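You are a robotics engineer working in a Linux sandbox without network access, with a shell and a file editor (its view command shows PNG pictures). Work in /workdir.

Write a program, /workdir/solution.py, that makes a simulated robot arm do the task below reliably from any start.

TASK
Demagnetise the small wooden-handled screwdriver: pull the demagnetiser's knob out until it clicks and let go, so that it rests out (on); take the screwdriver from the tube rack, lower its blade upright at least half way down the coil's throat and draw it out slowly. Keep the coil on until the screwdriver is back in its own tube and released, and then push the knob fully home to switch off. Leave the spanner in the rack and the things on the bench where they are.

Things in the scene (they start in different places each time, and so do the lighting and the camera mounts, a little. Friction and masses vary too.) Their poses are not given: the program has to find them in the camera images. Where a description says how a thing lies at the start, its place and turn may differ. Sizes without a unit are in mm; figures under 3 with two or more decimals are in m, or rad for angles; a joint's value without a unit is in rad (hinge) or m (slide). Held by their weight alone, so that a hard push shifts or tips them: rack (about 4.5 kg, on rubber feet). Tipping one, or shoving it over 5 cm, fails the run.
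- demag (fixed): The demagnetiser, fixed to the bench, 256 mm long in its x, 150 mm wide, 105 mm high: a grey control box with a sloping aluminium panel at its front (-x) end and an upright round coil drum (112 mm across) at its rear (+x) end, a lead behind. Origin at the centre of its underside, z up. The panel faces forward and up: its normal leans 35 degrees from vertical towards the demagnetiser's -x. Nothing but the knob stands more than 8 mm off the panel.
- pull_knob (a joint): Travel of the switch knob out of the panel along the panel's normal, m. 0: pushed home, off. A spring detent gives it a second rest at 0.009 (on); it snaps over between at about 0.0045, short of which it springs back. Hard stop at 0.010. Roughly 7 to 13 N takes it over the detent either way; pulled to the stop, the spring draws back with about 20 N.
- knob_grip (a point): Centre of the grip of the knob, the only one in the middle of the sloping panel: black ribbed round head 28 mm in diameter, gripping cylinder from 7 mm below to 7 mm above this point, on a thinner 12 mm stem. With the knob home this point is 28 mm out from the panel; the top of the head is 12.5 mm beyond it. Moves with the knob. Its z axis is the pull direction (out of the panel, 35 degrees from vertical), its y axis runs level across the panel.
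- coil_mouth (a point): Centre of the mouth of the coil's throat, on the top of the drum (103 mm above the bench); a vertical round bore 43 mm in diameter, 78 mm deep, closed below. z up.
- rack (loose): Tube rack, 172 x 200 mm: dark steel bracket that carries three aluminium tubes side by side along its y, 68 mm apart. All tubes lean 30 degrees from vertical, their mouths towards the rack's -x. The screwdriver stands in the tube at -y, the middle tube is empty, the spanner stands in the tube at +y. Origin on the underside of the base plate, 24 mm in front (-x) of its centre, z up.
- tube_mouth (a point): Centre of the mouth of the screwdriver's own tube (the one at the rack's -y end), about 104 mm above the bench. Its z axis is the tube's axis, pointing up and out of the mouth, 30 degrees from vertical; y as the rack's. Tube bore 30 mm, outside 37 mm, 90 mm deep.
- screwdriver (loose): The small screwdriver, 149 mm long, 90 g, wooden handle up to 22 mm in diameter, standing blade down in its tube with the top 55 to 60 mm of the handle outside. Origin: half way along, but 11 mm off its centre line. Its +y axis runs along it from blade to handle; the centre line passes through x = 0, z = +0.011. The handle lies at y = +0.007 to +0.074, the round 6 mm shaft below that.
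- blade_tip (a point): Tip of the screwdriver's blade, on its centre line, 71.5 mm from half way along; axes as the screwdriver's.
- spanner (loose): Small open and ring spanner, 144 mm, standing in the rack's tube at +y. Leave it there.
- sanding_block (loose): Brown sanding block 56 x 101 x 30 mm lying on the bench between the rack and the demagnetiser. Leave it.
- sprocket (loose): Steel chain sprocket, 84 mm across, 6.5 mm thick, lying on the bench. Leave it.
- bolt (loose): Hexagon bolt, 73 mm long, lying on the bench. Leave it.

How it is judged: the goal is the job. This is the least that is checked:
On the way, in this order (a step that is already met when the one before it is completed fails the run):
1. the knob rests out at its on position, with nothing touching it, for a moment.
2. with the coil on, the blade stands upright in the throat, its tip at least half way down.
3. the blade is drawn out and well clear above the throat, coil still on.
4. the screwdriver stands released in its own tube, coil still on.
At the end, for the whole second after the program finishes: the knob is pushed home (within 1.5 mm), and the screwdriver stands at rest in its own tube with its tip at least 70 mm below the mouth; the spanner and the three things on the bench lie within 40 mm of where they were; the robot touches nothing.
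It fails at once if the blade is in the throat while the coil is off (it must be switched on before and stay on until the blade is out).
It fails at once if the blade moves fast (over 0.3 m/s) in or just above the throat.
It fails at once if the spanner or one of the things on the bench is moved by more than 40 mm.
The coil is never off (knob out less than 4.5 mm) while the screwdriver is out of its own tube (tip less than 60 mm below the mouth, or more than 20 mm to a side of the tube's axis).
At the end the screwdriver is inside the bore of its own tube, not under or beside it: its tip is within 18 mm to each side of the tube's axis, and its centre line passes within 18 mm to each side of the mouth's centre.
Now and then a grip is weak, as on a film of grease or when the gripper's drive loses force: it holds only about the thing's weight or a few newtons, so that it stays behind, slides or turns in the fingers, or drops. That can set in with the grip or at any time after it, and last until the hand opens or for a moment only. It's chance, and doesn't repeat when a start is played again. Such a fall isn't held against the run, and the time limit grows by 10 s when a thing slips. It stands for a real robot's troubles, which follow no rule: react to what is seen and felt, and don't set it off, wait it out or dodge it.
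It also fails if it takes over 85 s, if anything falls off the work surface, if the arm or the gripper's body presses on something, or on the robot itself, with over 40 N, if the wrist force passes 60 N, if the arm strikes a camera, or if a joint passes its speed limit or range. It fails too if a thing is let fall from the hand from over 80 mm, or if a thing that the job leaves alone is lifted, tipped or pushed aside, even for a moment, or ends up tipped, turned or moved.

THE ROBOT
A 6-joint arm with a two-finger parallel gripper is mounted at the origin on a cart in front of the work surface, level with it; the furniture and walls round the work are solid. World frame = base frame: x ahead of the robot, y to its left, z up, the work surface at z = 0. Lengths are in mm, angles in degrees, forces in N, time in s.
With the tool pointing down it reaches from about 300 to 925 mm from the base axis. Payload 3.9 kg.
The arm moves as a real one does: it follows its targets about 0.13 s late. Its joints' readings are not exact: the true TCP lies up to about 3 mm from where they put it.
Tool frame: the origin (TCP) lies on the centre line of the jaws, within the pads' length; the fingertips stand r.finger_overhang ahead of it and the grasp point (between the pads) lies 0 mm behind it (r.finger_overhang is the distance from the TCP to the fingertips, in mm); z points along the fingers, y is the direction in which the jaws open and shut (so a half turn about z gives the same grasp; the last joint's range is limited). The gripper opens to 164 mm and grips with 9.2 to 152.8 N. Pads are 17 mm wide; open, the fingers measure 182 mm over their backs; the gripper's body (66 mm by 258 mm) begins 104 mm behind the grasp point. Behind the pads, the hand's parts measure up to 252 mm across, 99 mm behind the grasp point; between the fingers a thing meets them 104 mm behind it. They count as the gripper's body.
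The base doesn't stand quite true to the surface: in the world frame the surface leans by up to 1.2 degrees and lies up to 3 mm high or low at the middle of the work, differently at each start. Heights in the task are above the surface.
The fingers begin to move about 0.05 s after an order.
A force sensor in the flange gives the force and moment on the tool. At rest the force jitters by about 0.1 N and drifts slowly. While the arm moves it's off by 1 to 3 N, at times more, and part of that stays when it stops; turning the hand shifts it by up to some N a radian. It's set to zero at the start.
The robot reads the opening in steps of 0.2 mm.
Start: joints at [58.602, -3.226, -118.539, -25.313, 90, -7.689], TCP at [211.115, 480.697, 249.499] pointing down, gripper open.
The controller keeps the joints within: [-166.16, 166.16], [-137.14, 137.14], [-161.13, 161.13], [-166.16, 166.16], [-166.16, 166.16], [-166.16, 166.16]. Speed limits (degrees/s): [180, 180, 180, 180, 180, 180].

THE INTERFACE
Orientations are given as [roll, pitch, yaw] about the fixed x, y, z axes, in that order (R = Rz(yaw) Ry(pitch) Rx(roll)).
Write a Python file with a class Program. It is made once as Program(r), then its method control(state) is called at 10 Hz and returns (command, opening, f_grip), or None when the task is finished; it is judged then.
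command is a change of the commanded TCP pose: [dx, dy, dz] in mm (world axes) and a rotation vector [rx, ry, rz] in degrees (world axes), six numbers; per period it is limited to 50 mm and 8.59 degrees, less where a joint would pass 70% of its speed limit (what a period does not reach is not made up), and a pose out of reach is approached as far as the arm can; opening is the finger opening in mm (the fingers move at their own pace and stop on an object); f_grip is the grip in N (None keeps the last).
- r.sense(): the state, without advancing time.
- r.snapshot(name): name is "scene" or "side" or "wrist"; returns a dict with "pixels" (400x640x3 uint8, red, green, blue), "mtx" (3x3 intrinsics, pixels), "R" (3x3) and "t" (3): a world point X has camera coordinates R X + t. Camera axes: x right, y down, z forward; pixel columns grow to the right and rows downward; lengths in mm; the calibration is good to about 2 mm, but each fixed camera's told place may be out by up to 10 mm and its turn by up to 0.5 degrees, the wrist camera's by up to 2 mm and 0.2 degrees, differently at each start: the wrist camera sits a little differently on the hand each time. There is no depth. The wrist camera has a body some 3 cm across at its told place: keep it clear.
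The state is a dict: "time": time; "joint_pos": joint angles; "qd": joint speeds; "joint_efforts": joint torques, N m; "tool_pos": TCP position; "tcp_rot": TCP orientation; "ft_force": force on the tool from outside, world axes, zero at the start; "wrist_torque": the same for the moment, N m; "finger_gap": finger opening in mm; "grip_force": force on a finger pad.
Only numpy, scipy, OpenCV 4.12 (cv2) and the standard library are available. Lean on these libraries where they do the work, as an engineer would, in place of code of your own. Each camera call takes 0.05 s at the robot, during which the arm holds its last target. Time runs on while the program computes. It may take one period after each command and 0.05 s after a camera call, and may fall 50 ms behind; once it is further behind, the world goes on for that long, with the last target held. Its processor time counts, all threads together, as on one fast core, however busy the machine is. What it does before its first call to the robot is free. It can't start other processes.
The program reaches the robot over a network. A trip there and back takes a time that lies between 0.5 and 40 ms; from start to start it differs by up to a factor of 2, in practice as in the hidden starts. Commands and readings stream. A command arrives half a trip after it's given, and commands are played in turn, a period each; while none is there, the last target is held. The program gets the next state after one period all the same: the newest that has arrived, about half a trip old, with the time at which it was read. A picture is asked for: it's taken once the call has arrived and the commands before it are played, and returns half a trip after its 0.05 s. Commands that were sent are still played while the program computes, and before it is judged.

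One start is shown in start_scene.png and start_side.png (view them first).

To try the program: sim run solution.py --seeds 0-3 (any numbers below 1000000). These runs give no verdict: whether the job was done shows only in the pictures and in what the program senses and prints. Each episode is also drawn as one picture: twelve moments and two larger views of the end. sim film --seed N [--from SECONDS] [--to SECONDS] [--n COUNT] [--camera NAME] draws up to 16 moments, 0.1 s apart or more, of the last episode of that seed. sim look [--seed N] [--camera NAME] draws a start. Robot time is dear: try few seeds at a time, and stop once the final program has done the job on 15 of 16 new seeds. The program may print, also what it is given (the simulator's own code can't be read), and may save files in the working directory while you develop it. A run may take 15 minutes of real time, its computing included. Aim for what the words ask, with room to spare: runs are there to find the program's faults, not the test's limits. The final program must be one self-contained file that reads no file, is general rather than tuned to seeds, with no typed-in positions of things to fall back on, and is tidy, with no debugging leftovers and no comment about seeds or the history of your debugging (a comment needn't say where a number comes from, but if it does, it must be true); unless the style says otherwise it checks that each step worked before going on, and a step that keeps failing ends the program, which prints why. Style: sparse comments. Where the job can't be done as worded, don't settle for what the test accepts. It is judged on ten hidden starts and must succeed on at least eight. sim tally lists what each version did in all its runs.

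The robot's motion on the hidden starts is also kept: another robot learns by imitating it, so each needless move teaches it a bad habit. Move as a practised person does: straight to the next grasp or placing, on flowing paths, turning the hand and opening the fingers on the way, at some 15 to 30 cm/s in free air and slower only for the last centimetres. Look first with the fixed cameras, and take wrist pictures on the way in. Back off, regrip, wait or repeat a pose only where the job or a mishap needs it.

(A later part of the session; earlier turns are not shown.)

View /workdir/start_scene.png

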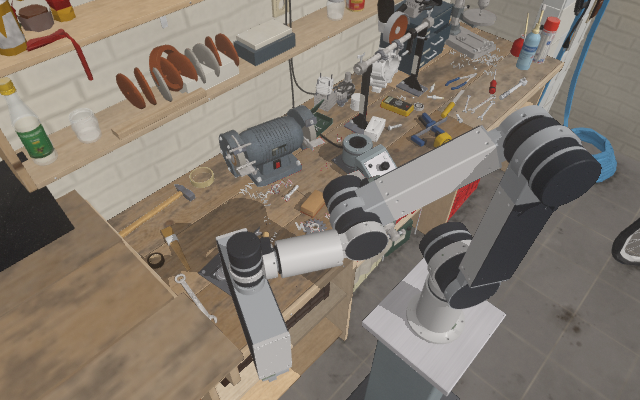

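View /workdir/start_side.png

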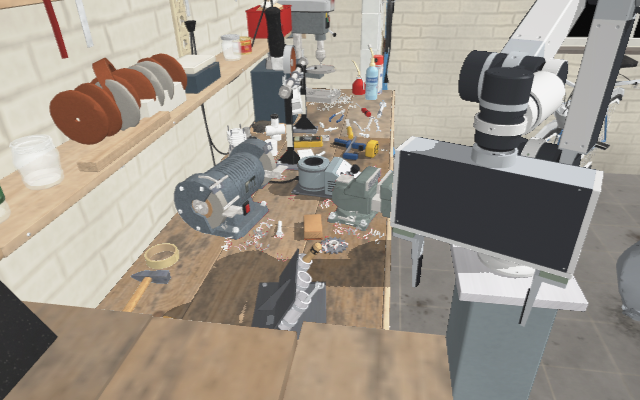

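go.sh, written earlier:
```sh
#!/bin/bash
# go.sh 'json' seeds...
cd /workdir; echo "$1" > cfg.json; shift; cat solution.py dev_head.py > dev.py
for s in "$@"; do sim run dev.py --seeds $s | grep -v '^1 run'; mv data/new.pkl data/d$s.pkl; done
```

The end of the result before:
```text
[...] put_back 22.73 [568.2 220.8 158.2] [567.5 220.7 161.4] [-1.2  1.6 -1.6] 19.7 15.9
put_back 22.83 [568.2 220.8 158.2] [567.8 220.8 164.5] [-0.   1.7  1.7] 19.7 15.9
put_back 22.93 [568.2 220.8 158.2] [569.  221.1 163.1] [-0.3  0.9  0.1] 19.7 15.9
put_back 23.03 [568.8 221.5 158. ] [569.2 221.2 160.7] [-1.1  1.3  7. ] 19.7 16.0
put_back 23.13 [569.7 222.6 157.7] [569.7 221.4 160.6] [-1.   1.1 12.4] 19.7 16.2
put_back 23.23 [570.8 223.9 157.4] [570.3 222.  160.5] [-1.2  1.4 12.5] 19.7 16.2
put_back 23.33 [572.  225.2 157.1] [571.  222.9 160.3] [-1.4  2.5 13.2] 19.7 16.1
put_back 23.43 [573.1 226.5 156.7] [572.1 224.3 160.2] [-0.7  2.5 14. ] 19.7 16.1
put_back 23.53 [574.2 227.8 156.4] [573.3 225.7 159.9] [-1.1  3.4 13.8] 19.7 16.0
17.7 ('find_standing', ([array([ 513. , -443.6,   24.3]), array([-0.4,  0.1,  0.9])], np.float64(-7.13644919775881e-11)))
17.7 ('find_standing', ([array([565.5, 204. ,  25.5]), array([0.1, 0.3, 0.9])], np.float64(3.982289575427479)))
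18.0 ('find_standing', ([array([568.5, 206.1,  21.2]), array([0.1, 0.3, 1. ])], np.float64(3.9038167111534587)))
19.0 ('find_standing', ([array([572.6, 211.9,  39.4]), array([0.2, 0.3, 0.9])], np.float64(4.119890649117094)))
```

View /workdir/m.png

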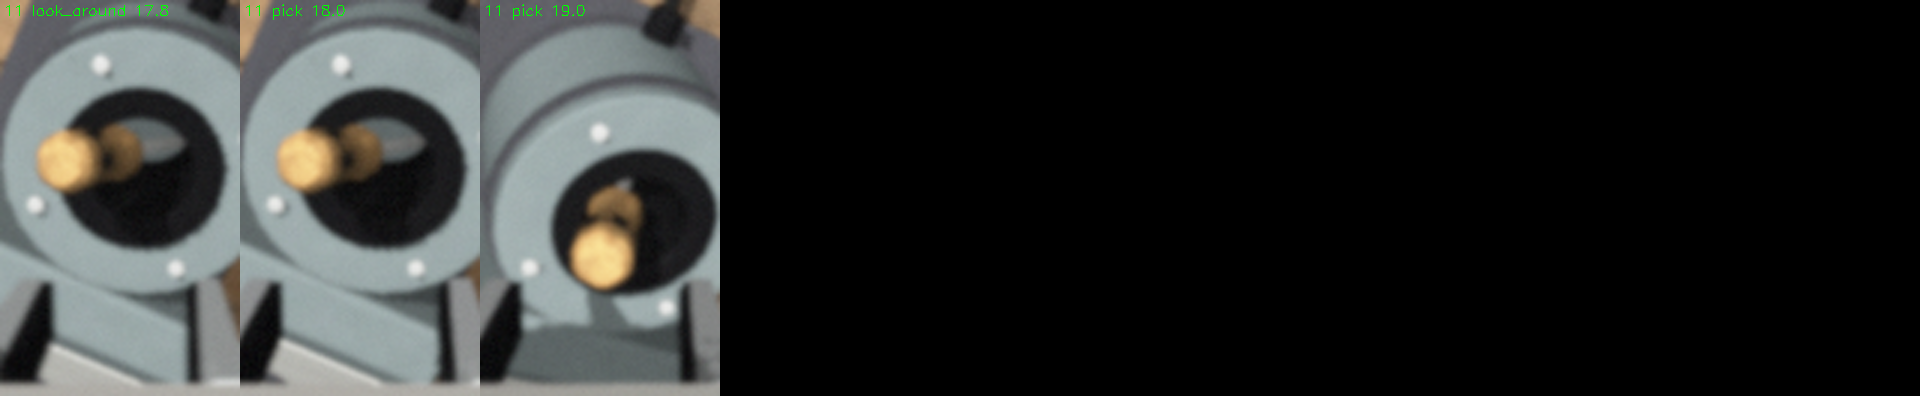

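```bash
cd /workdir && cat -n solution.py | sed -n 1,500p
```

```bash
cd /workdir && cat -n solution.py | sed -n 500,1000p; cat go.sh ed.py
```

```text
     1	"""Demagnetise the screwdriver: coil on, blade through the throat, back in its tube, coil off.
     2	
     3	Units are mm, degrees, N and s. A pose is [x, y, z, roll, pitch, yaw]; for the hand the angles
     4	count from pointing straight down.
     5	"""
     6	from collections import Counter, deque, namedtuple
     7	from itertools import product
     8	
     9	import cv2
    10	import numpy as np
    11	from scipy.ndimage import map_coordinates, maximum_filter
    12	from scipy.optimize import least_squares
    13	from scipy.spatial.transform import Rotation
    14	
    15	cv2.setNumThreads(1)
    16	
    17	X, Y, Z = np.eye(3)
    18	DOWN = Rotation.from_euler("x", 180, degrees=True)
    19	PERIOD = 0.1
    20	FAST = 260
    21	TRIES = 4
    22	BUMP = 12
    23	SIDE_STIFFNESS = 8  # N/mm
    24	LIGHT_GRIP, KNOB_GRIP, TOOL_GRIP = 10, 20, 16
    25	TRAVEL_HEIGHT = 235
    26	TIP_HEIGHT = 200
    27	WRIST_ROWS = 256  # the gripper's body fills the wrist picture below this row
    28	LIGHT, WOOD = 0, 1
    29	
    30	
    31	def unit(v):
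    32	    return v / np.linalg.norm(v, axis=-1, keepdims=True)
    33	
    34	
    35	def dot(a, b):
    36	    return np.sum(a * b, -1, keepdims=True)
    37	
    38	
    39	def euler(angles):
    40	    return Rotation.from_euler("xyz", angles, degrees=True)
    41	
    42	
    43	def place(pose, points):
    44	    return euler(pose[3:]).apply(points) + pose[:3]
    45	
    46	
    47	def wrap(angle):
    48	    return (angle + 180) % 360 - 180
    49	
    50	
    51	def azimuth(p):
    52	    return np.degrees(np.arctan2(p[..., 1], p[..., 0]))
    53	
    54	
    55	# ---- Shapes. The demagnetiser's origin is under its coil, the rack's under its middle mouth.
    56	
    57	PANEL = np.array([-133.3, 0, 67])
    58	PANEL_UP, _, PANEL_OUT = euler([0, -35, 0]).as_matrix().T
    59	KNOB = PANEL + 28 * PANEL_OUT
    60	
    61	# depth: of the blade's tip when standing; play: sideways at the tip and at the mouth, and upwards
    62	Holder = namedtuple("Holder", "mouth lean depth play")
    63	TUBE = Holder(np.array([0, -68, 104.0]), 30, 87, (13, 6, 5))
    64	COIL = Holder(103 * Z, 0, 75, (21, 23, 32))
    65	
    66	# Distance from the blade's tip, and radius there.
    67	HANDLE = np.array([[78.5, 5.4], [92, 9.9], [103, 8.8], [122, 10], [135, 10.5], [142, 9.3], [146, 6]])
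    68	BAND = 127
    69	GRASP = 119
    70	
    71	# Keep-out boxes: x, y and z ranges.
    72	RACK_BOXES = [(-18, 95, -100, 100, 0, 122), (-50, 0, 45, 95, 0, 165)]
    73	DEMAG_BOXES = [(-125, 60, -66, 66, 0, 105), (-191, -125, -75, 75, 0, 70), (-175, -135, -16, 16, 0, 120)]
    74	FURNITURE = [(300, 440, -215, -95, 0, 165), (380, 505, -240, -110, 0, 130),  # vice
    75	             (690, 1000, -300, 90, 0, 215),  # grinder
    76	             (705, 765, -1000, -475, 0, 350),  # stand
    77	             (250, 1000, 525, 1000, 0, 215),  # raised bench
    78	             (970, 1200, -1000, 1000, 230, 900)]  # shelves
    79	BENCH = (290, 1000, -1000, 1000, -100, 0)
    80	HAND_POINTS = np.array([*product((-33, 33), np.linspace(-129, 129, 9), (-100, -165, -230)),
    81	                        *product((66, 96), (18,), (-208, -238)),
    82	                        *product((-45, 45), (-45, 45), (-250, -340))])
    83	FINGER_POINTS = np.array([*product((-9, 9), (-28, 28), (10, -15, -40)),
    84	                          *product((-14, 14), (-40, 40), (-65, -90))])
    85	
    86	
    87	# An edge is a row: point, tangent, direction in which the channel rises, channel.
    88	def ring(centre, normal, radius, sign, count, channel=LIGHT):
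    89	    a = np.linspace(0, 2 * np.pi, count, endpoint=False)[:, None]
    90	    out = np.cos(a) * np.cross(Y, normal) + np.sin(a) * Y
    91	    return np.c_[centre + radius * out, np.cross(normal, out), sign * out, np.full(count, channel)]
    92	
    93	
    94	def line(a, b, rising, count, channel=LIGHT):
    95	    step = np.subtract(b, a)
    96	    points = a + np.linspace(0.08, 0.92, count)[:, None] * step
    97	    return np.c_[points, np.tile(np.r_[unit(step), rising, channel], (count, 1))]
    98	
    99	
   100	def panel_point(up, across):
   101	    return PANEL + up * PANEL_UP + across * Y
   102	
   103	
   104	DEMAG_EDGES = np.vstack([
   105	    ring(COIL.mouth, Z, 33.7, 1, 32),
   106	    ring(COIL.mouth, Z, 55.5, 1, 20, WOOD)[np.r_[0:6, 15:20]],
   107	    ring(panel_point(27.3, 38.1) + 2 * PANEL_OUT, PANEL_OUT, 6.7, 1, 6),
   108	    *[line(panel_point(48.4 * s, -56.2), panel_point(48.4 * s, 56.2), -s * PANEL_UP, 9) for s in (-1, 1)],
   109	    *[line(panel_point(-48.4, 56.2 * s), panel_point(48.4, 56.2 * s), -s * Y, 10) for s in (-1, 1)],
   110	    *[line([-191, 74.5 * s, 10], [64, 74.5 * s, 10], s * Y, 8, WOOD) for s in (-1, 1)],
   111	    line([-191, -74.5, 10], [-191, 74.5, 10], -X, 6, WOOD)])
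   112	RACK_EDGES = np.vstack([
   113	    *[ring(TUBE.mouth + y * Y, euler([0, -TUBE.lean, 0]).apply(Z), radius, sign, 12)
   114	      for y in (0, 68, 136) for radius, sign in ((14.2, 1), (19, -1))],
   115	    *[line([x, -100, 4], [x, 100, 4], np.sign(x) * X, 14, WOOD) for x in (-48.8, 123)],
   116	    *[line([-48.8, 100 * s, 4], [123, 100 * s, 4], s * Y, 10, WOOD) for s in (-1, 1)]])
   117	# The screwdriver lying along x, with the grasp over the origin.
   118	LYING_EDGES = np.vstack([
   119	    *[line([-GRASP, 3 * s, 9], [76 - GRASP, 3 * s, 9], sign * s * Y, 5, channel)
   120	      for s in (-1, 1) for sign, channel in ((-1, LIGHT), (1, WOOD))],
   121	    *[line([BAND - GRASP + 5 * s, -9, 18], [BAND - GRASP + 5 * s, 9, 18], s * X, 4, channel)
   122	      for s in (-1, 1) for channel in (LIGHT, WOOD)]])
   123	
   124	
   125	# ---- Vision
   126	
   127	class View:
   128	    def __init__(self, shot, rows=400):
   129	        self.mtx, self.R, self.t, self.rows = shot["mtx"], shot["R"], shot["t"], rows
   130	        rgb = shot["pixels"].astype(np.float32)
   131	        light = np.log(rgb.mean(2) + 40)
   132	        wood = 2.5 * (rgb[..., 0] - rgb[..., 2]) / (rgb.sum(2) + 60)
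   133	        self.maps = [cv2.GaussianBlur(m, (0, 0), 0.6) for m in (light, wood)]
   134	
   135	    @property
   136	    def eye(self):
   137	        return -self.R.T @ self.t
   138	
   139	    def project(self, points):
   140	        p = (points @ self.R.T + self.t) @ self.mtx.T
   141	        return p[..., :2] / np.maximum(p[..., 2:], 1.0)
   142	
   143	    def inside(self, uv, margin=0):
   144	        return np.all((uv > margin) & (uv < np.array([639, self.rows - 1]) - margin), -1)
   145	
   146	    def sample(self, points):
   147	        uv = self.project(points).astype(np.float32)
   148	        light, wood = (cv2.remap(m, uv, None, cv2.INTER_LINEAR, borderMode=cv2.BORDER_REPLICATE)
   149	                       for m in self.maps)
   150	        return light, wood, self.inside(uv)
   151	
   152	
   153	def match(view, edges, xs, ys, yaws, cell):
   154	    """Share of the edges that show their contrast, for each yaw and place on the bench."""
   155	    pad = int(215 / cell)
   156	    planes = {}
   157	
   158	    def window(i, j, z, channel):
   159	        if (z, channel) not in planes:
   160	            corner = view.R @ [xs[0] - pad * cell, ys[0] - pad * cell, z] + view.t
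   161	            planes[z, channel] = cv2.warpPerspective(
   162	                view.maps[channel][:view.rows], view.mtx @ np.c_[cell * view.R[:, [1, 0]], corner],
   163	                (len(ys) + 2 * pad, len(xs) + 2 * pad),
   164	                flags=cv2.INTER_LINEAR | cv2.WARP_INVERSE_MAP, borderMode=cv2.BORDER_REPLICATE)
   165	        return planes[z, channel][pad + i:pad + i + len(xs), pad + j:pad + j + len(ys)]
   166	
   167	    across = np.where(edges[:, 9:] == WOOD, 5, 3) * edges[:, 6:9]
   168	    scores = np.zeros((len(yaws), len(xs), len(ys)), np.float32)
   169	    for score, yaw in zip(scores, yaws):
   170	        sides = [euler([0, 0, yaw]).apply(edges[:, :3] + s * across) for s in (1, -1)]
   171	        high, low = ((np.round(p / cell) * [1, 1, cell]).astype(int).tolist() for p in sides)
   172	        for a, b, channel in zip(high, low, edges[:, 9].astype(int)):
   173	            score += np.clip(window(*a, channel) - window(*b, channel), -0.15, 0.15)
   174	    return scores / (0.15 * len(edges))
   175	
   176	
   177	def search(views, edges, centre, span, slack=1, away_from=None, count=1, turn=4):
   178	    """Best poses within span (x, y, yaw) of centre; the views may disagree by slack cells."""
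   179	    cell = 3
   180	    xs, ys, yaws = (np.arange(c - s, c + s + 0.1, d) for c, s, d in zip(centre, span, (cell, cell, turn)))
   181	    maps = [match(view, edges, xs, ys, yaws, cell) for view in views]
   182	    total = sum(4 * maximum_filter(m, (1, slack, slack)) + m if slack > 1 else m for m in maps)
   183	    if away_from is not None:
   184	        total[:, np.hypot(xs[:, None] - away_from[0], ys - away_from[1]) < 200] = -1
   185	    found = []
   186	    for _ in range(count):
   187	        k, i, j = np.unravel_index(total.argmax(), total.shape)
   188	        found.append(np.array([xs[i], ys[j], 0, 0, 0, yaws[k]]))
   189	        total[:, max(i - 4, 0):i + 5, max(j - 4, 0):j + 5] = -1
   190	    return found
   191	
   192	
   193	def find_edges(view, edges, pose, reach):
   194	    points = place(pose, edges[:, :3])
   195	    uv = view.project(points)
   196	    along, rising = (view.project(points + euler(pose[3:]).apply(edges[:, k:k + 3])) - uv for k in (3, 6))
   197	    normal = unit(along)[:, ::-1] * [1, -1]
   198	    normal *= np.sign(dot(normal, rising))
   199	    steps = np.arange(-reach - 1, reach + 1.01, 0.5)
   200	    u, v = np.moveaxis(uv[:, None] + steps[:, None] * normal[:, None], -1, 0)
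   201	    light, wood = (map_coordinates(m, [v, u], order=1, mode="nearest") for m in view.maps)
   202	    profile = np.where(edges[:, 9:] == WOOD, wood, light)
   203	    slope = profile[:, 2:] - profile[:, :-2]
   204	    k = slope[:, 1:-1].argmax(1) + 1
   205	    before, peak, after = (slope[np.arange(len(k)), k + i] for i in (-1, 0, 1))
   206	    offset = steps[k + 1] + 0.25 * (after - before) / np.maximum(2 * peak - before - after, 1e-6)
   207	    good = (peak > 0.02) & (peak >= np.maximum(before, after)) & view.inside(uv, reach)
   208	    return edges[good, :3], (uv + offset[:, None] * normal)[good], normal[good]
   209	
   210	
   211	def refine(view, edges, pose, reaches):
   212	    """The pose that lays the edges on the picture, and the share of them that then fit."""
   213	    for reach in reaches:
   214	        points, found, normal = find_edges(view, edges, pose, reach)
   215	        if len(points) < 20:
   216	            return pose, 0
   217	
   218	        def misfit(p):
   219	            pixels = dot(view.project(place(p, points)) - found, normal).ravel()
   220	            return np.r_[np.arcsinh(pixels * 6 / reach) * reach / 6, p[2:5] / [20, 1.2, 1.2]]
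   221	
   222	        fit = least_squares(misfit, pose, max_nfev=8)
   223	        pose = fit.x
   224	    return pose, np.sum(np.abs(fit.fun[:-3]) < 0.6) / len(edges)
   225	
   226	
   227	def knob_travel(view, demag):
   228	    outline = np.vstack([ring(KNOB + 7.3 * PANEL_OUT, PANEL_OUT, 14, 1, 24)[8:17],
   229	                         ring(KNOB - 7 * PANEL_OUT, PANEL_OUT, 14, 1, 24)[np.r_[0:5, 20:24]]])
   230	    travels = np.arange(-3, 13, 0.5)
   231	    shifts = travels[:, None, None] * euler(demag[3:]).apply(PANEL_OUT)
   232	    (outer, _, seen), (inner, _, _) = (view.sample(place(demag, outline[:, :3] + s * outline[:, 6:9]) + shifts)
   233	                                       for s in (1.2, -1.2))
   234	    return travels[np.argmax(np.mean(np.minimum(outer - inner, 0.5) * seen, 1))]
   235	
   236	
   237	def tool_score(view, tips, axes, blade=False):
   238	    """How well each guess (tip, axis towards the handle) looks like the screwdriver."""
   239	    sight = unit(view.eye - tips - 90 * axes)
   240	    side = unit(np.cross(axes, sight))
   241	    basis = np.stack([axes, side, np.cross(side, axes), np.cross(sight, side)], 1)
   242	    cos = np.abs(dot(axes, sight))
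   243	    sin = np.sqrt(1 - cos ** 2) + 1e-6
   244	
   245	    def at(station, across=0, up=0, onward=0):
   246	        offsets = np.stack(np.broadcast_arrays(station, across, up, onward + 0 * sin), -1)
   247	        return view.sample(tips[:, None] + offsets @ basis)
   248	
   249	    def vote(contrast, seen, full):
   250	        return np.mean(np.tanh(contrast / full) * seen, 1)
   251	
   252	    score = 0
   253	    for sign, weight in ((-1, 2), (1, 1)):
   254	        k = np.argmax(sign * HANDLE[:, 0] * sin + HANDLE[:, 1] * cos, 1)[:, None]
   255	        (_, inner, _), (_, outer, seen) = (
   256	            at(HANDLE[k, 0], np.array([-1.5, 1.5]), 0, sign * (HANDLE[k, 1] * cos + d)) for d in (-1.5, 1.5))
   257	        score += weight * vote(inner - outer, seen, 0.4)
   258	
   259	    across = np.array([-7, -4, 0, 4, 7])
   260	    (dark, _, seen), (below, _, _), (above, _, _) = (
   261	        at(BAND, across, np.sqrt(10.2 ** 2 - across ** 2), s * (5 * sin + 2)) for s in (0, -1, 1))
   262	    score += 2.5 * vote(np.minimum(below, above) - dark, seen, 0.5)
   263	
   264	    stations, sides = np.tile([88, 96, 112, 138], 2), np.repeat([-1, 1], 4)
   265	    (_, inner, _), (_, outer, seen) = (at(stations, sides * (np.interp(stations, *HANDLE.T) + d)) for d in (-2, 2))
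   266	    score += vote(inner - outer, seen, 0.4) + 0.5 * vote(inner - 0.3, seen, 0.2)
   267	
   268	    if blade:
   269	        (light, wood, seen), left, right = (at(np.linspace(5, 70, 8), a) for a in (0, -6, 6))
   270	        shine = np.maximum(light - np.maximum(left[0], right[0]), 0)
   271	        grey = np.maximum(np.minimum(left[1], right[1]) - wood, 0)
   272	        score += 2 * vote(shine + grey, seen * (wood < 0.3), 0.2)
   273	    return score
   274	
   275	
   276	def best_fit(score, low, high, count=1200):
   277	    rng = np.random.default_rng(0)
   278	    trials = rng.uniform(low, high, (count, len(low)))
   279	    for spread in (0.07, 0.04, 0.02, 0.01):
   280	        best = trials[np.argsort(-score(trials))[:20]]
   281	        moves = rng.normal(0, spread, (400, len(low))) * np.subtract(high, low)
   282	        trials = np.vstack([best, np.clip(np.tile(best, (20, 1)) + moves, low, high)])
   283	    values = score(trials)
   284	    return trials[values.argmax()], values.max()
   285	
   286	
   287	def find_standing(view, mouth, frame, holder):
   288	    def guesses(p):
   289	        tips = mouth + frame.apply(np.c_[p[:, :2], p[:, 4] - holder.depth])
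   290	        return tips, unit(mouth + frame.apply(np.c_[p[:, 2:4], np.zeros(len(p))]) - tips)
   291	
   292	    def score(p):
   293	        return tool_score(view, *guesses(p)) - 0.3 * np.tanh((p[:, 4] / 8) ** 2)
   294	
   295	    sideways, upwards = np.repeat(holder.play[:2], 2), holder.play[2]
   296	    p, value = best_fit(score, np.r_[-sideways, -3], np.r_[sideways, upwards], 250 * upwards)
   297	    return [v[0] for v in guesses(p[None])], value
   298	
   299	
   300	def find_lying(views, rough, floor):
   301	    def guesses(p):
   302	        axes = euler(np.c_[np.zeros(len(p)), p[:, 3:]]).apply(X)
   303	        return p[:, :3] - GRASP * axes, axes
   304	
   305	    def score(p):
   306	        askew = 0.4 * np.tanh(np.abs(p[:, 2] - floor - 10.5) / 8) + np.tanh(np.abs(p[:, 3] + 2) / 6)
   307	        return np.mean([tool_score(v, *guesses(p), blade=True) for v in views], 0) - askew
   308	
   309	    centre, span = np.r_[rough[:2], floor + 24, -5, rough[5]], np.array([9, 9, 16, 15, 7])
   310	    p, value = best_fit(score, centre - span, centre + span)
   311	    return [v[0] for v in guesses(p[None])], value
   312	
   313	
   314	# ---- Hand and arm
   315	# A hold says how the screwdriver sits in the hand: its angle to the fingers about the jaws' axis,
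   316	# how far the tip reaches beyond the TCP, and the centre line's offsets along and across the pads.
   317	
   318	def held(hold):
   319	    angle, reach, shift, y = np.split(hold, 4, -1)
   320	    sin, cos = np.sin(np.radians(angle)), np.cos(np.radians(angle))
   321	    axis = -sin * X - cos * Z
   322	    return shift * (cos * X - sin * Z) + y * Y - reach * axis, axis
   323	
   324	
   325	def hand_turn(pose):
   326	    return euler(pose[..., 3:]) * DOWN
   327	
   328	
   329	def hand_pose(position, turn):
   330	    roll, pitch, yaw = (turn * DOWN.inv()).as_euler("xyz", degrees=True)
   331	    return np.r_[position, roll, pitch, azimuth(position) + wrap(yaw - azimuth(position))]
   332	
   333	
   334	def backed(pose, distance):
   335	    return np.r_[pose[:3] - distance * hand_turn(pose).apply(Z), pose[3:]]
   336	
   337	
   338	def raised(pose, height):
   339	    return np.r_[pose[:2], max(pose[2], height), pose[3:]]
   340	
   341	
   342	def hand_for(tip, axis, spin, hold):
   343	    """The hand's pose that puts the held screwdriver at tip and along axis."""
   344	    jaws = euler([0, 0, spin]).apply(-Y)
   345	    jaws = unit(jaws - dot(jaws, axis) * axis)
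   346	    turn = Rotation.from_matrix(np.c_[np.cross(axis, jaws), jaws, -axis]) * euler([0, -hold[0], 0])
   347	    return hand_pose(tip - turn.apply(held(hold)[0]), turn)
   348	
   349	
   350	def joints(pose):
   351	    turn = hand_turn(pose)
   352	    wrist = pose[:3] - 294.3 * turn.apply(Z)
   353	    radius = max(np.hypot(*wrist[:2]), 100)
   354	    q1 = np.arctan2(wrist[1], wrist[0]) - np.arcsin(70.2 / radius)
   355	    x, _, z = (Rotation.from_euler("z", -q1) * turn).as_matrix().T
   356	    pitch = np.arctan2(-z[2], z[0])
   357	    link = np.array([np.sin(pitch), 0, np.cos(pitch)])
   358	    out, up = np.sqrt(radius ** 2 - 70.2 ** 2) - 222.7 * link[0], wrist[2] - 273.5 - 222.7 * link[2]
   359	    q3 = -np.arccos(np.clip((out ** 2 + up ** 2 - 423 ** 2 - 355.6 ** 2) / (2 * 423 * 355.6), -1, 1))
   360	    q2 = np.arctan2(out, up) + np.arctan2(355.6 * np.sin(q3), 423 + 355.6 * np.cos(q3))
   361	    q6 = np.arctan2(x @ np.cross(z, link), x @ link)
   362	    return np.degrees([q1, q2, q3, pitch - q2 + q3, np.arccos(-z[1]), q6])
   363	
   364	
   365	def joint_strain(pose):
   366	    """Degrees by which the pose takes the joints past what is comfortable."""
   367	    q = joints(pose)
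   368	    return np.abs(q - np.clip(q, [-120, -40, -158, -120, 30, -160], [120, 70, -20, 120, 150, 160])).sum()
   369	
   370	
   371	def intrusion(points, boxes, margin):
   372	    boxes = np.array(boxes)
   373	    depth = np.minimum(points[:, None] - boxes[:, 0::2], boxes[:, 1::2] - points[:, None]).min(2)
   374	    return max(depth.max() + margin, 0)
   375	
   376	
   377	def easiest(options, strain):
   378	    """Of the (option, cost) pairs, the cheapest without strain; else the least strained, if tolerable."""
   379	    strained = []
   380	    for option, _ in sorted(options, key=lambda pair: pair[1]):
   381	        strained.append((strain(option), option))
   382	        if strained[-1][0] == 0:
   383	            break
   384	    least, option = min(strained, key=lambda pair: pair[0])
   385	    return option if least < 8 else None
   386	
   387	
   388	def route(points, speeds, blends):
   389	    """Weights on the waypoints for each period of a timed path with rounded corners."""
   390	    scale = np.array([1, 1, 1, 3.5, 3.5, 3.5])
   391	    corners = np.eye(len(points))
   392	    lengths = np.linalg.norm(np.diff(points * scale, axis=0), axis=1) + 1e-6
   393	    room = 0.5 * lengths
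   394	    room[[0, -1]] = 0.8 * lengths[[0, -1]]
   395	    cuts = np.r_[0, np.minimum(blends, np.minimum(room[:-1], room[1:])), 0]
   396	    u = np.linspace(0, 1, 30, endpoint=False)[:, None]
   397	    weights, limits = [], []
   398	    for i, (a, b) in enumerate(zip(corners, corners[1:])):
   399	        start, end = a + (b - a) * cuts[i] / lengths[i], b + (a - b) * cuts[i + 1] / lengths[i]
   400	        weights.append(start + u * (end - start))
   401	        limits.append(np.full(len(u), speeds[i]))
   402	        if cuts[i + 1] > 0:
   403	            onward = b + (corners[i + 2] - b) * cuts[i + 1] / lengths[i + 1]
   404	            weights.append((1 - u) ** 2 * end + 2 * u * (1 - u) * b + u ** 2 * onward)
   405	            limits.append(np.linspace(speeds[i], speeds[i + 1], len(u)))
   406	    weights, v = np.vstack(weights + [corners[-1]]), np.concatenate(limits + [[0.0]])
   407	    keep = np.r_[True, np.linalg.norm(np.diff(weights @ points * scale, axis=0), axis=1) > 1e-6]
   408	    if keep.sum() < 3:
   409	        return corners[-1:]
   410	    weights, v = weights[keep], v[keep]
   411	    steps = np.diff(weights @ points * scale, axis=0)
   412	    ds = np.linalg.norm(steps, axis=1)
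   413	    bend = 2 * np.linalg.norm(np.diff(unit(steps), axis=0), axis=1) / (ds[1:] + ds[:-1])
   414	    v = np.r_[0, np.minimum(v[1:-1], np.sqrt(900 / (bend + 1e-9))), 0]
   415	    for i in range(len(ds)):
   416	        v[i + 1] = min(v[i + 1], np.sqrt(v[i] ** 2 + 2 * 600 * ds[i]))
   417	    for i in reversed(range(len(ds))):
   418	        v[i] = min(v[i], np.sqrt(v[i + 1] ** 2 + 2 * 500 * ds[i]))
   419	    times = np.r_[0, np.cumsum(2 * ds / (v[1:] + v[:-1]))]
   420	    ticks = np.linspace(0, times[-1], int(np.ceil(times[-1] / PERIOD)) + 1)[1:]
   421	    return np.array([np.interp(ticks, times, w) for w in weights.T]).T
   422	
   423	
   424	# ---- The job
   425	
   426	class Setback(Exception):
   427	    """A step did not work; the job carries on from what is now known."""
   428	
   429	
   430	class Bump(Setback):
   431	    pass
   432	
   433	
   434	class GiveUp(Exception):
   435	    pass
   436	
   437	
   438	class Program:
   439	    def __init__(self, r):
   440	        self.r = r
   441	        self.state = r.sense()
   442	        self.pose = hand_pose(self.state["tool_pos"], euler(self.state["tcp_rot"]))
   443	        self.trail = deque([self.pose] * 4, 12)
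   444	        self.forces = deque(maxlen=4)
   445	        self.opening, self.grip = self.state["finger_gap"], LIGHT_GRIP
   446	        shot = r.snapshot("wrist")
   447	        self.mount = shot["R"] @ hand_turn(self.pose).as_matrix(), shot["R"] @ self.pose[:3] + shot["t"]
   448	
   449	        self.things = {}
   450	        self.sure = set()
   451	        self.coil_on = self.dipped = self.crosswise = self.finished = False
   452	        self.place = "tube"  # of the screwdriver: tube, coil, bench, hand or None when lost
   453	        self.source = None  # what the held screwdriver has still to be drawn out of
   454	        self.tool = self.hold = self.lost_at = None
   455	        self.bench_views = []
   456	        self.shifts = 0  # times the screwdriver has moved in this grip; two call for a fresh one
   457	        self.picks = self.extra_push = 0
   458	        self.check = None  # (distance, look) that is due on the way out of the last step
   459	        self.steps = self.job()
   460	
   461	    def control(self, state):
   462	        self.state = state
   463	        self.forces.append(state["ft_force"])
   464	        sent = self.trail[-1]
   465	        if np.allclose(sent, self.pose):
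   466	            try:
   467	                next(self.steps)
   468	            except StopIteration:
   469	                return None
   470	            except GiveUp as reason:
   471	                print(f"Giving up: {reason}")
   472	                return None
   473	            sent = self.trail[-1]  # back_off may have reset it
   474	        # The robot drops whatever part of a command passes its limits, so stay within them.
   475	        step = self.pose - sent
   476	        excess = max(1, np.linalg.norm(step[:3]) / 45, np.linalg.norm(step[3:]) / 7,
   477	                     np.abs(wrap(joints(self.pose) - joints(sent))).max() / 10)
   478	        self.trail.append(sent + step / excess)
   479	        spin = (hand_turn(self.trail[-1]) * hand_turn(sent).inv()).as_rotvec(degrees=True)
   480	        return np.r_[step[:3] / excess, spin], self.opening, self.grip
   481	
   482	    def job(self):
   483	        self.survey([])
   484	        setbacks = Counter()
   485	        while not self.finished:
   486	            try:
   487	                yield from self.next_step()
   488	            except Setback as setback:
   489	                print(f"{self.state['time']:.1f} s: {setback}")
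   490	                setbacks[str(setback)] += 1
   491	                yield from self.back_off() if isinstance(setback, Bump) else self.brake()
   492	                if setbacks[str(setback)] >= TRIES:
   493	                    raise GiveUp(f"{setback}, {TRIES} times")
   494	        print("Done: the screwdriver is demagnetised and in its tube, and the coil is off.")
   495	
   496	    def next_step(self):
   497	        if self.dipped and self.place == "tube":
   498	            return self.switch_off()
   499	        if not self.coil_on:
   500	            return self.switch_on()
```

```text
   500	            return self.switch_on()
   501	        if self.place is None:
   502	            return self.look_around()
   503	        if self.place != "hand":
   504	            return self.pick()
   505	        # Picked off the bench, it is held crosswise and goes to its tube for a fresh grip.
   506	        if self.crosswise:
   507	            return self.put_back()
   508	        if (self.dipped or self.source == "drawn") and self.source != "coil" and self.shifts < 2:
   509	            return self.put_back()
   510	        return self.dip()
   511	
   512	    # -- Moving
   513	
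   514	    def wait(self, periods):
   515	        for _ in range(periods):
   516	            yield
   517	
   518	    def brake(self):
   519	        step = self.trail[-1] - self.trail[-2]
   520	        for share in (0.6, 0.25, 0):
   521	            self.pose = self.pose + share * step
   522	            yield
   523	
   524	    def back_off(self):
   525	        """Retrace the last centimetres."""
   526	        path = list(self.trail)[-4::-1]
   527	        for pose in path:
   528	            self.pose = pose
   529	            yield
   530	            if np.linalg.norm(pose[:3] - path[0][:3]) > 20:
   531	                break
   532	        yield from self.wait(4)
   533	        if np.linalg.norm(self.state["tool_pos"] - self.pose[:3]) > 5:
   534	            self.pose = hand_pose(self.state["tool_pos"], euler(self.state["tcp_rot"]))
   535	            self.trail = deque([self.pose] * 4, 12)
   536	
   537	    def glide(self, plan, looks=(), until=None, bump=BUMP):
   538	        """Follow plan(), a list of (pose, speed, blend) that may shift as the looks improve it.
   539	
   540	        Each look is (distance to go, function of the wrist view). until() is called
   541	        every period and ends the move by returning True.
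   542	        """
   543	        poses, speeds, blends = zip(*plan())
   544	        points = np.vstack([self.pose, poses])
   545	        weights = route(points, speeds, blends[:-1])
   546	        gone = np.cumsum(np.linalg.norm(np.diff(np.vstack([self.pose, weights @ points])[:, :3], axis=0), axis=1))
   547	        due = sorted([(gone[-1] - left, look) for left, look in looks], key=lambda item: item[0])
   548	        if self.check:
   549	            due.insert(0, self.check)
   550	        taken = None
   551	        for k, w in enumerate(weights):
   552	            self.watch(bump)
   553	            if until and until():
   554	                return
   555	            if taken:
   556	                self.examine(*taken)
   557	            taken = None
   558	            if due and k and gone[k - 1] >= due[0][0]:
   559	                taken = due.pop(0)[1], self.r.snapshot("wrist")
   560	            points[1:] += (np.array([p for p, _, _ in plan()]) - points[1:]) * max(0.4, 1 / (len(weights) - k))
   561	            self.pose = w @ points
   562	            yield
   563	        if taken:
   564	            self.examine(*taken)
   565	
   566	    def examine(self, look, shot):
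   567	        if self.check and look is self.check[1]:
   568	            self.check = None
   569	        look(View(shot, WRIST_ROWS))
   570	
   571	    def watch(self, bump):
   572	        if self.place == "hand" and self.state["finger_gap"] < 14:
   573	            self.place, self.check, self.lost_at = None, None, self.tip_now()
   574	            raise Setback("the screwdriver slipped out of the fingers")
   575	        if np.linalg.norm(self.forces[-1] - self.forces[0]) > bump:
   576	            raise Bump("the hand ran into something")
   577	
   578	    def way_in(self, goal, straight=25):
   579	        """Plan for the empty hand: out along the fingers, over the clutter, in along the fingers."""
   580	        start = self.pose
   581	        near = np.linalg.norm(start[:3] - backed(goal(), 60)[:3]) < 75 and np.abs(start - goal())[3:].max() < 15
   582	
   583	        def above(pose):
   584	            steep = -hand_turn(pose).apply(Z)[2]
   585	            return backed(pose, np.clip((TRAVEL_HEIGHT - pose[2]) / steep, 0, 170 if steep > 0.8 else 70))
   586	
   587	        def plan():
   588	            end = goal()
   589	            out, over = ((raised(above(p), TRAVEL_HEIGHT), FAST, 80) for p in (start, end))
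   590	            legs = [] if near else [over] if start[2] > TRAVEL_HEIGHT - 10 else [out, over]
   591	            return legs + [(backed(end, straight), 190, 8), (end, 70, 0)]
   592	        return plan
   593	
   594	    def close(self, force):
   595	        self.opening, self.grip = 8, force
   596	        yield from self.wait(3)
   597	        for _ in range(8):
   598	            gap = self.state["finger_gap"]
   599	            if self.state["grip_force"] > 0.7 * force:
   600	                break
   601	            yield
   602	            if abs(gap - self.state["finger_gap"]) < 0.5:
   603	                break
   604	
   605	    def release(self, opening):
   606	        self.opening = opening
   607	        yield from self.wait(3)
   608	        self.forces = deque([self.forces[-1]], 4)
   609	
   610	    def overlap(self, points, margin, furniture):
   611	        total = intrusion(points, furniture, margin)
   612	        for pose, boxes in ((self.things["rack"], RACK_BOXES), (self.things["demag"], DEMAG_BOXES)):
   613	            total += intrusion(euler(pose[3:]).inv().apply(points - pose[:3]), boxes, margin)
   614	        return total
   615	
   616	    def strain(self, pose, fingers=False):
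   617	        turn = hand_turn(pose)
   618	        total = joint_strain(pose) + self.overlap(turn.apply(HAND_POINTS) + pose[:3], 10, FURNITURE + [BENCH])
   619	        return total + (self.overlap(turn.apply(FINGER_POINTS) + pose[:3], 2, FURNITURE) if fingers else 0)
   620	
   621	    # -- Seeing
   622	
   623	    def survey(self, extra_views):
   624	        views = [View(self.r.snapshot(name)) for name in ("side", "scene")] + extra_views
   625	        bench = (510, -60, 0), (165, 460, 28)
   626	        if "demag" not in self.sure:
   627	            self.things["demag"], = search(views, DEMAG_EDGES, *bench, slack=7)
   628	        if "rack" not in self.sure:
   629	            self.things["rack"], = search(views, RACK_EDGES, *bench, slack=7, away_from=self.things["demag"])
   630	
   631	    def sighting(self, name, view):
   632	        edges = {"demag": DEMAG_EDGES, "rack": RACK_EDGES}[name]
   633	        pose = self.things[name]
   634	        found, fit = refine(view, edges, pose, (2, 2)) if name in self.sure else (pose, 0)
   635	        if fit < 0.7:
   636	            rough, = search([view], edges, pose[[0, 1, 5]], (48, 96, 12))
   637	            fits = [refine(view, edges, rough, reaches) for reaches in ((5, 3, 2), (3, 2, 2, 2))]
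   638	            found, fit = max(fits + [(found, fit)], key=lambda result: result[1])
   639	        if fit >= 0.55:
   640	            self.sure.add(name)
   641	            return found
   642	        if name not in self.sure:
   643	            self.survey([view])
   644	            raise Setback(f"the {name} is not where the fixed cameras put it")
   645	        return pose
   646	
   647	    def locate(self, name, view):
   648	        self.things[name] = self.sighting(name, view)
   649	
   650	    def wrist_view(self):
   651	        return View(self.r.snapshot("wrist"), WRIST_ROWS)
   652	
   653	    def holder(self, name):
   654	        """Its shape, the centre of its mouth and the mouth's frame."""
   655	        shape, pose = (TUBE, self.things["rack"]) if name == "tube" else (COIL, self.things["demag"])
   656	        return shape, place(pose, shape.mouth), euler(pose[3:]) * euler([0, -shape.lean, 0])
   657	
   658	    def bench_height(self, point):
   659	        rack, demag = self.things["rack"], self.things["demag"]
   660	        ends = sorted([rack, demag], key=lambda pose: pose[1])
   661	        return np.interp(point[1], [p[1] for p in ends], [p[2] for p in ends])
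   662	
   663	    def see_standing(self, name, view):
   664	        shape, mouth, frame = self.holder(name)
   665	        tool, score = find_standing(view, mouth, frame, shape)
   666	        if score > 2:
   667	            self.place, self.tool = name, tool
   668	        return score > 2
   669	
   670	    def see_lying(self, view, rough):
   671	        found = [find_lying(self.bench_views + [view], pose, self.bench_height(pose))
   672	                 for pose in rough if self.overlap(pose[None, :3] + 15 * Z, 0, FURNITURE) == 0]
   673	        tool, score = max(found, key=lambda result: result[1], default=(None, 0))
   674	        if score > 3.7:
   675	            self.place, self.tool = "bench", tool
   676	            self.bench_views = [view]
   677	        return score > 3.7
   678	
   679	    def see_tool(self, view):
   680	        if self.place == "bench":
   681	            tip, axis = self.tool
   682	            seen = self.see_lying(view, [np.r_[tip + GRASP * axis, 0, 0, azimuth(axis)]])
   683	        else:
   684	            if self.place == "tube":
   685	                self.locate("rack", view)
   686	            seen = self.see_standing(self.place, view)
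   687	        if not seen:
   688	            was, self.place, self.lost_at = self.place, None, self.tool[0]
   689	            raise Setback(f"the screwdriver is not to be seen at the {was}")
   690	
   691	    def see_hold(self, view):
   692	        """Measure the hold anew, and return how far the tip has moved in the hand."""
   693	        view.R, view.t = self.mount
   694	        old = self.hold
   695	
   696	        def score(holds):
   697	            slide, shift = (holds - old)[:, 1:3].T
   698	            return tool_score(view, *held(holds)) - 0.3 * np.tanh((slide / 7) ** 2) - 0.7 * np.tanh((shift / 5) ** 2)
   699	
   700	        low = [max(old[0] - 60, -40), old[1] - 12, old[2] - 6, -3.5]
   701	        high = [old[0] + 30, 148, old[2] + 6, 3.5]
   702	        hold, value = best_fit(score, low, high, 2500)
   703	        if value > 1.5:
   704	            self.hold = hold
   705	        return np.linalg.norm(held(self.hold)[0] - held(old)[0])
   706	
   707	    def tip_now(self):
   708	        return self.state["tool_pos"] + euler(self.state["tcp_rot"]).apply(held(self.hold)[0])
   709	
   710	    def depth_in(self, name):
   711	        _, mouth, frame = self.holder(name)
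   712	        return (mouth - self.tip_now()) @ frame.apply(Z)
   713	
   714	    # -- The switch
   715	
   716	    def at_knob(self, out):
   717	        demag = self.things["demag"]
   718	        return np.r_[place(demag, KNOB + out * PANEL_OUT), 0, -12, demag[5]]
   719	
   720	    def switch_on(self):
   721	        def see_demag(view):
   722	            self.locate("demag", view)
   723	
   724	        def see_knob_out(view):
   725	            if knob_travel(view, self.sighting("demag", view)) < 6:
   726	                self.coil_on = False
   727	                raise Setback("the knob did not stay out")
   728	
   729	        self.opening = 50
   730	        yield from self.glide(self.way_in(lambda: self.at_knob(0)), [(190, see_demag), (55, see_demag)])
   731	        yield from self.wait(1)
   732	        free = self.forces[-1]
   733	        at_rest = self.wrist_view()
   734	        yield from self.close(LIGHT_GRIP)
   735	        if 24 < self.state["finger_gap"] < 34:
   736	            # Give way to the side load, and start to pull, before gripping hard.
   737	            jaws = hand_turn(self.pose).apply(Y)
   738	            centring = np.r_[np.clip((self.forces[-1] - free) @ jaws / SIDE_STIFFNESS, -3, 3) * jaws, 0, 0, 0]
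   739	            self.pose = self.at_knob(0.7) + centring
   740	            yield from self.wait(2)
   741	            self.grip = KNOB_GRIP
   742	            yield from self.glide(lambda: [(self.at_knob(9) + centring, 25, 0)], bump=45)
   743	            yield from self.wait(1)
   744	        yield from self.release(46)
   745	        see_demag(at_rest)
   746	        self.coil_on, self.check = True, (35, see_knob_out)
   747	
   748	    def switch_off(self):
   749	        def pressing(travel):
   750	            return backed(self.at_knob(12.5 + travel), self.r.finger_overhang)
   751	
   752	        def travel():
   753	            return (self.state["tool_pos"] - pressing(0)[:3]) @ out
   754	
   755	        def push():
   756	            return (self.forces[-1] - free) @ out
   757	
   758	        def shut_fingers():
   759	            if not self.check:
   760	                self.opening = 0
   761	
   762	        out = euler(self.things["demag"][3:]).apply(PANEL_OUT)
   763	        yield from self.glide(self.way_in(lambda: pressing(14), 15), until=shut_fingers)
   764	        free = np.mean(self.forces, 0)
   765	        yield from self.glide(lambda: [(pressing(2 - self.extra_push), 14, 0)], bump=25,
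   766	                              until=lambda: travel() < 13 and push() > 2.5)
   767	        felt = push() > 2.5
   768	        # The finger feels the knob about a millimetre into its 9 mm of travel.
   769	        home = np.clip(travel() - 7.3, -1 - self.extra_push, 3.5 - self.extra_push)
   770	        if travel() > 3:
   771	            yield from self.glide(lambda: [(pressing(home), 14, 0)], bump=45, until=lambda: push() > 16)
   772	        yield from self.wait(1)
   773	        yield from self.glide(lambda: [(backed(pressing(home), 75), 190, 0)], bump=45)
   774	        yield from self.wait(1)
   775	        view = self.wrist_view()
   776	        if not felt or knob_travel(view, self.sighting("demag", view)) > 3:
   777	            self.extra_push += 1.5
   778	            self.locate("demag", view)
   779	            raise Setback("the knob did not go home")
   780	        self.finished = True
   781	
   782	    # -- The screwdriver
   783	
   784	    def choose_grasp(self):
   785	        tip, axis = self.tool
   786	        if self.place == "bench":
   787	            grasp = tip + GRASP * axis
   788	            shift = min(grasp[2] - self.bench_height(grasp) - 17, -5)
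   789	            options = [((azimuth(-axis) + skew, np.array([angle, GRASP, shift, 0])), abs(angle - 55) + 2 * abs(skew))
   790	                       for angle in range(45, 91, 5) for skew in (0, -15, 15)]
   791	        else:
   792	            ahead = self.things["rack"][5] if self.place == "tube" else 0.6 * azimuth(tip)
   793	            options = [((ahead + skew, np.array([angle, GRASP, 0, 0])), abs(angle - 8) + abs(skew))
   794	                       for angle in range(-31, 35, 3) for skew in (0, -30, 30)]
   795	        best = easiest(options, lambda option: self.strain(hand_for(tip, axis, *option), self.place == "bench"))
   796	        if best is None:
   797	            raise GiveUp("the screwdriver lies where the hand cannot get at it")
   798	        return best
   799	
   800	    def pick(self):
   801	        self.picks += 1
   802	        if self.picks > 2 * TRIES:
   803	            raise GiveUp("the screwdriver keeps having to be picked up again")
   804	        if self.tool is None:
   805	            _, mouth, frame = self.holder("tube")
   806	            self.tool = mouth + frame.apply([8, 0, -TUBE.depth]), (frame * euler([0, -6, 0])).apply(Z)
   807	        spin, hold = self.choose_grasp()
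   808	        source = self.place
   809	
   810	        def look(view):
   811	            nonlocal spin, hold
   812	            self.see_tool(view)
   813	            if source != "bench":
   814	                spin, hold = self.choose_grasp()
   815	
   816	        def grasp():
   817	            return hand_for(*self.tool, spin, hold)
   818	
   819	        self.opening = 44
   820	        if source == "bench":
   821	            self.opening = 38
   822	            yield from self.glide(self.way_in(lambda: backed(grasp(), 10), 45), [(130, look), (60, look)])
   823	            free = self.forces[-1]
   824	            yield from self.glide(lambda: [(grasp(), 9, 0)], bump=45,
   825	                                  until=lambda: np.linalg.norm(self.forces[-1] - free) > 5)
   826	            if np.linalg.norm(self.forces[-1] - free) > 5:
   827	                self.pose = backed(self.trail[-3], 1.5)
   828	        else:
   829	            yield from self.glide(self.way_in(grasp), [(200, look), (65, look)])
   830	        yield from self.wait(1)
   831	        yield from self.close(TOOL_GRIP)
   832	        self.place, self.source, self.hold, self.shifts = "hand", source, hold, 0
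   833	        self.crosswise = source == "bench"
   834	        self.check = (95, self.see_hold) if source == "tube" else None
   835	
   836	    def way_out(self):
   837	        """Plan that takes the held screwdriver clear of where it is, without turning it."""
   838	        start, source = self.pose, self.source
   839	        tip = start[:3] + hand_turn(start).apply(held(self.hold)[0])
   840	
   841	        def tip_at(point):
   842	            return start + np.r_[point - tip, 0, 0, 0]
   843	
   844	        if source == "tube":
   845	            _, mouth, frame = self.holder("tube")
   846	            clear = mouth + frame.apply([0, 0, 30])
   847	            return [(tip_at(clear), 170, 20), (tip_at(np.r_[clear[:2], TIP_HEIGHT]), FAST, 50)]
   848	        if source == "drawn":
   849	            _, mouth, _ = self.holder("coil")
   850	            return [(tip_at(mouth + 25 * Z), 40, 5), (tip_at(mouth + 130 * Z), 180, 40)]
   851	        return [(tip_at(np.r_[tip[:2], TIP_HEIGHT + 15]), 200, 50)] if tip[2] < TIP_HEIGHT - 20 else []
   852	
   853	    def way_over(self, name):
   854	        """The way out, and whether the tip has still to be brought over the holder."""
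   855	        _, mouth, _ = self.holder(name)
   856	        near = self.source is None and np.linalg.norm((self.tip_now() - mouth)[:2]) < 70
   857	        return ([], False) if near else (self.way_out(), True)
   858	
   859	    def last_look(self, name):
   860	        def look(view):
   861	            if name == "tube":
   862	                self.locate("rack", view)
   863	            if self.see_hold(view) > 8:
   864	                self.shifts += 1
   865	                raise Setback("the screwdriver moved in the fingers")
   866	        return look
   867	
   868	    def enter(self, name, plan, looks, enough):
   869	        """Carry the screwdriver into a holder; a touch from depth `enough` on is the bottom."""
   870	        def left_behind():
   871	            if self.source and np.linalg.norm(self.pose[:3] - start[:3]) > 125:
   872	                self.dipped |= self.source == "drawn"
   873	                self.source = None
   874	
   875	        start = self.pose
   876	        try:
   877	            yield from self.glide(plan, looks, until=left_behind)
   878	        except Bump:
   879	            if self.source or self.depth_in(name) < enough:
   880	                raise
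   881	            self.pose = self.trail[-4]
   882	            yield from self.wait(4)
   883	        self.source = None
   884	
   885	    def dip(self):
   886	        _, mouth, frame = self.holder("coil")
   887	        in_throat = self.source in ("coil", "drawn")
   888	        usual = self.pose[5] if in_throat else 0.6 * azimuth(mouth)
   889	        spin = easiest([(usual + skew, abs(skew)) for skew in range(-90, 91, 15)],
   890	                       lambda spin: self.strain(hand_for(mouth - 60 * Z, Z, spin, self.hold)))
   891	        if spin is None:
   892	            raise GiveUp("the screwdriver cannot reach the coil as it is held")
   893	
   894	        def upright(height):
   895	            return hand_for(mouth + height * Z, frame.apply(Z), spin, self.hold)
   896	
   897	        if in_throat:
   898	            yield from self.enter("coil", lambda: [(upright(-60), 40, 0)], [], 45)
   899	        else:
   900	            out, far = self.way_over("coil")
   901	
   902	            def plan():
   903	                over = [(upright(TIP_HEIGHT - COIL.mouth[2]), FAST, 55)] if far else []
   904	                return out + over + [(upright(20), 170, 10), (upright(-60), 90, 0)]
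   905	
   906	            yield from self.enter("coil", plan, [(145, self.last_look("coil"))], 45)
   907	        if self.shifts >= 2 or self.hold[0] < -10:
   908	            yield from self.stand_in_coil(spin)
   909	        else:
   910	            yield from self.wait(2)
   911	            self.source = "drawn"
   912	
   913	    def stand_in_coil(self, spin):
   914	        """Lean the screwdriver on the throat's near rim and let go, to take a fresh grip."""
   915	        _, mouth, _ = self.holder("coil")
   916	        ahead = euler([0, 0, spin]).apply(X)
   917	        self.tool = mouth + 10 * ahead - 71 * Z, unit(71 * Z - 20 * ahead)
   918	        yield from self.enter("coil", lambda: [(hand_for(*self.tool, spin, self.hold), 60, 0)], [], 45)
   919	        yield from self.wait(1)
   920	        self.place = "coil"
   921	        yield from self.release(44)
   922	        start = self.pose
   923	        yield from self.glide(lambda: [(backed(start, 70), 170, 0)])
   924	
   925	    def put_back(self):
   926	        def poses(spin, slack):
   927	            _, mouth, frame = self.holder("tube")
   928	            axis = (frame * euler([0, slack, 0])).apply(Z)
   929	            tips = [mouth + frame.apply([0, 0, out]) for out in (45, 10)] + [mouth - (TUBE.depth - 6) * axis]
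   930	            return [hand_for(tip, axis, spin, self.hold) for tip in tips]
   931	
   932	        def strain(option):
   933	            return max(map(self.strain, poses(*option)))
   934	
   935	        yaw = self.things["rack"][5]
   936	        option = easiest([((yaw + skew, slack), abs(skew) + 2 * abs(slack))
   937	                          for skew in range(-75, 46, 15) for slack in (0, 5, -6)], strain)
   938	        if option is None:
   939	            self.shifts = 2
   940	            raise Setback("the screwdriver cannot reach its tube as it is held")
   941	        out, far = self.way_over("tube")
   942	
   943	        def plan():
   944	            lined_up, entry, seated = poses(*option)
   945	            rise = TIP_HEIGHT - (TUBE.mouth[2] + 45 * np.cos(np.radians(TUBE.lean)))
   946	            over = [(raised(lined_up, lined_up[2] + rise), FAST, 50)] if far else []
   947	            return out + over + [(lined_up, 190, 15), (entry, 120, 5), (seated, 90, 0)]
   948	
   949	        # With a crosswise hold the camera sees neither the hold's angle nor the tube's mouth.
   950	        yield from self.enter("tube", plan, [] if self.crosswise else [(160, self.last_look("tube"))], 70)
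   951	        yield from self.wait(1)
   952	        if not self.crosswise and not self.see_standing("tube", self.wrist_view()):
   953	            self.source, self.shifts = "tube", 2
   954	            raise Setback("the screwdriver did not go into its tube")
   955	        yield from self.release(44)
   956	        if self.crosswise:
   957	            self.place, self.lost_at = None, self.tip_now()
   958	        else:
   959	            self.check = 55, self.see_tool
   960	
   961	    def look_around(self):
   962	        """Find the screwdriver after it has left the fingers: first from here, then from above."""
   963	        self.opening = 44
   964	        yield from self.wait(3)
   965	        y = np.clip(self.lost_at[1], -450, 300)
   966	        along_bench = [(400, v) for v in sorted((-400, -60, 260), key=lambda v: abs(v - y))]
   967	        low = self.pose[2] < 160
   968	        for post in ([] if low else [None]) + [(370, y), (560, y)] + along_bench:
   969	            if post:
   970	                start, end = self.pose, np.r_[post, 270, 0, -8, 0]
   971	                rise = [(raised(backed(start, 50), TRAVEL_HEIGHT), FAST, 50)] if start[2] < TRAVEL_HEIGHT - 10 else []
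   972	                yield from self.glide(lambda: rise + [(end, FAST, 0)])
   973	                yield from self.wait(1)
   974	            view = self.wrist_view()
   975	            if any(self.see_standing(name, view) for name in ("tube", "coil")):
   976	                return
   977	            self.bench_views = []
   978	            rough = search([view], LYING_EDGES, (520, np.clip(view.eye[1], -300, 220), 0), (225, 270, 177),
   979	                           count=8, turn=6)
   980	            if self.see_lying(view, rough):
   981	                return
   982	        raise GiveUp("the screwdriver is nowhere to be seen")
#!/bin/bash
# go.sh 'json' seeds...
cd /workdir; echo "$1" > cfg.json; shift; cat solution.py dev_head.py > dev.py
for s in "$@"; do sim run dev.py --seeds $s | grep -v '^1 run'; mv data/new.pkl data/d$s.pkl; done
class Ed:
    def __enter__(s): s.s=open('/workdir/solution.py').read();return s.rep
    def rep(s,a,b):
        assert s.s.count(a)==1,(a,s.s.count(a));s.s=s.s.replace(a,b)
    def __exit__(s,t,*a):
        if t is None: open('/workdir/solution.py','w').write(s.s)
```

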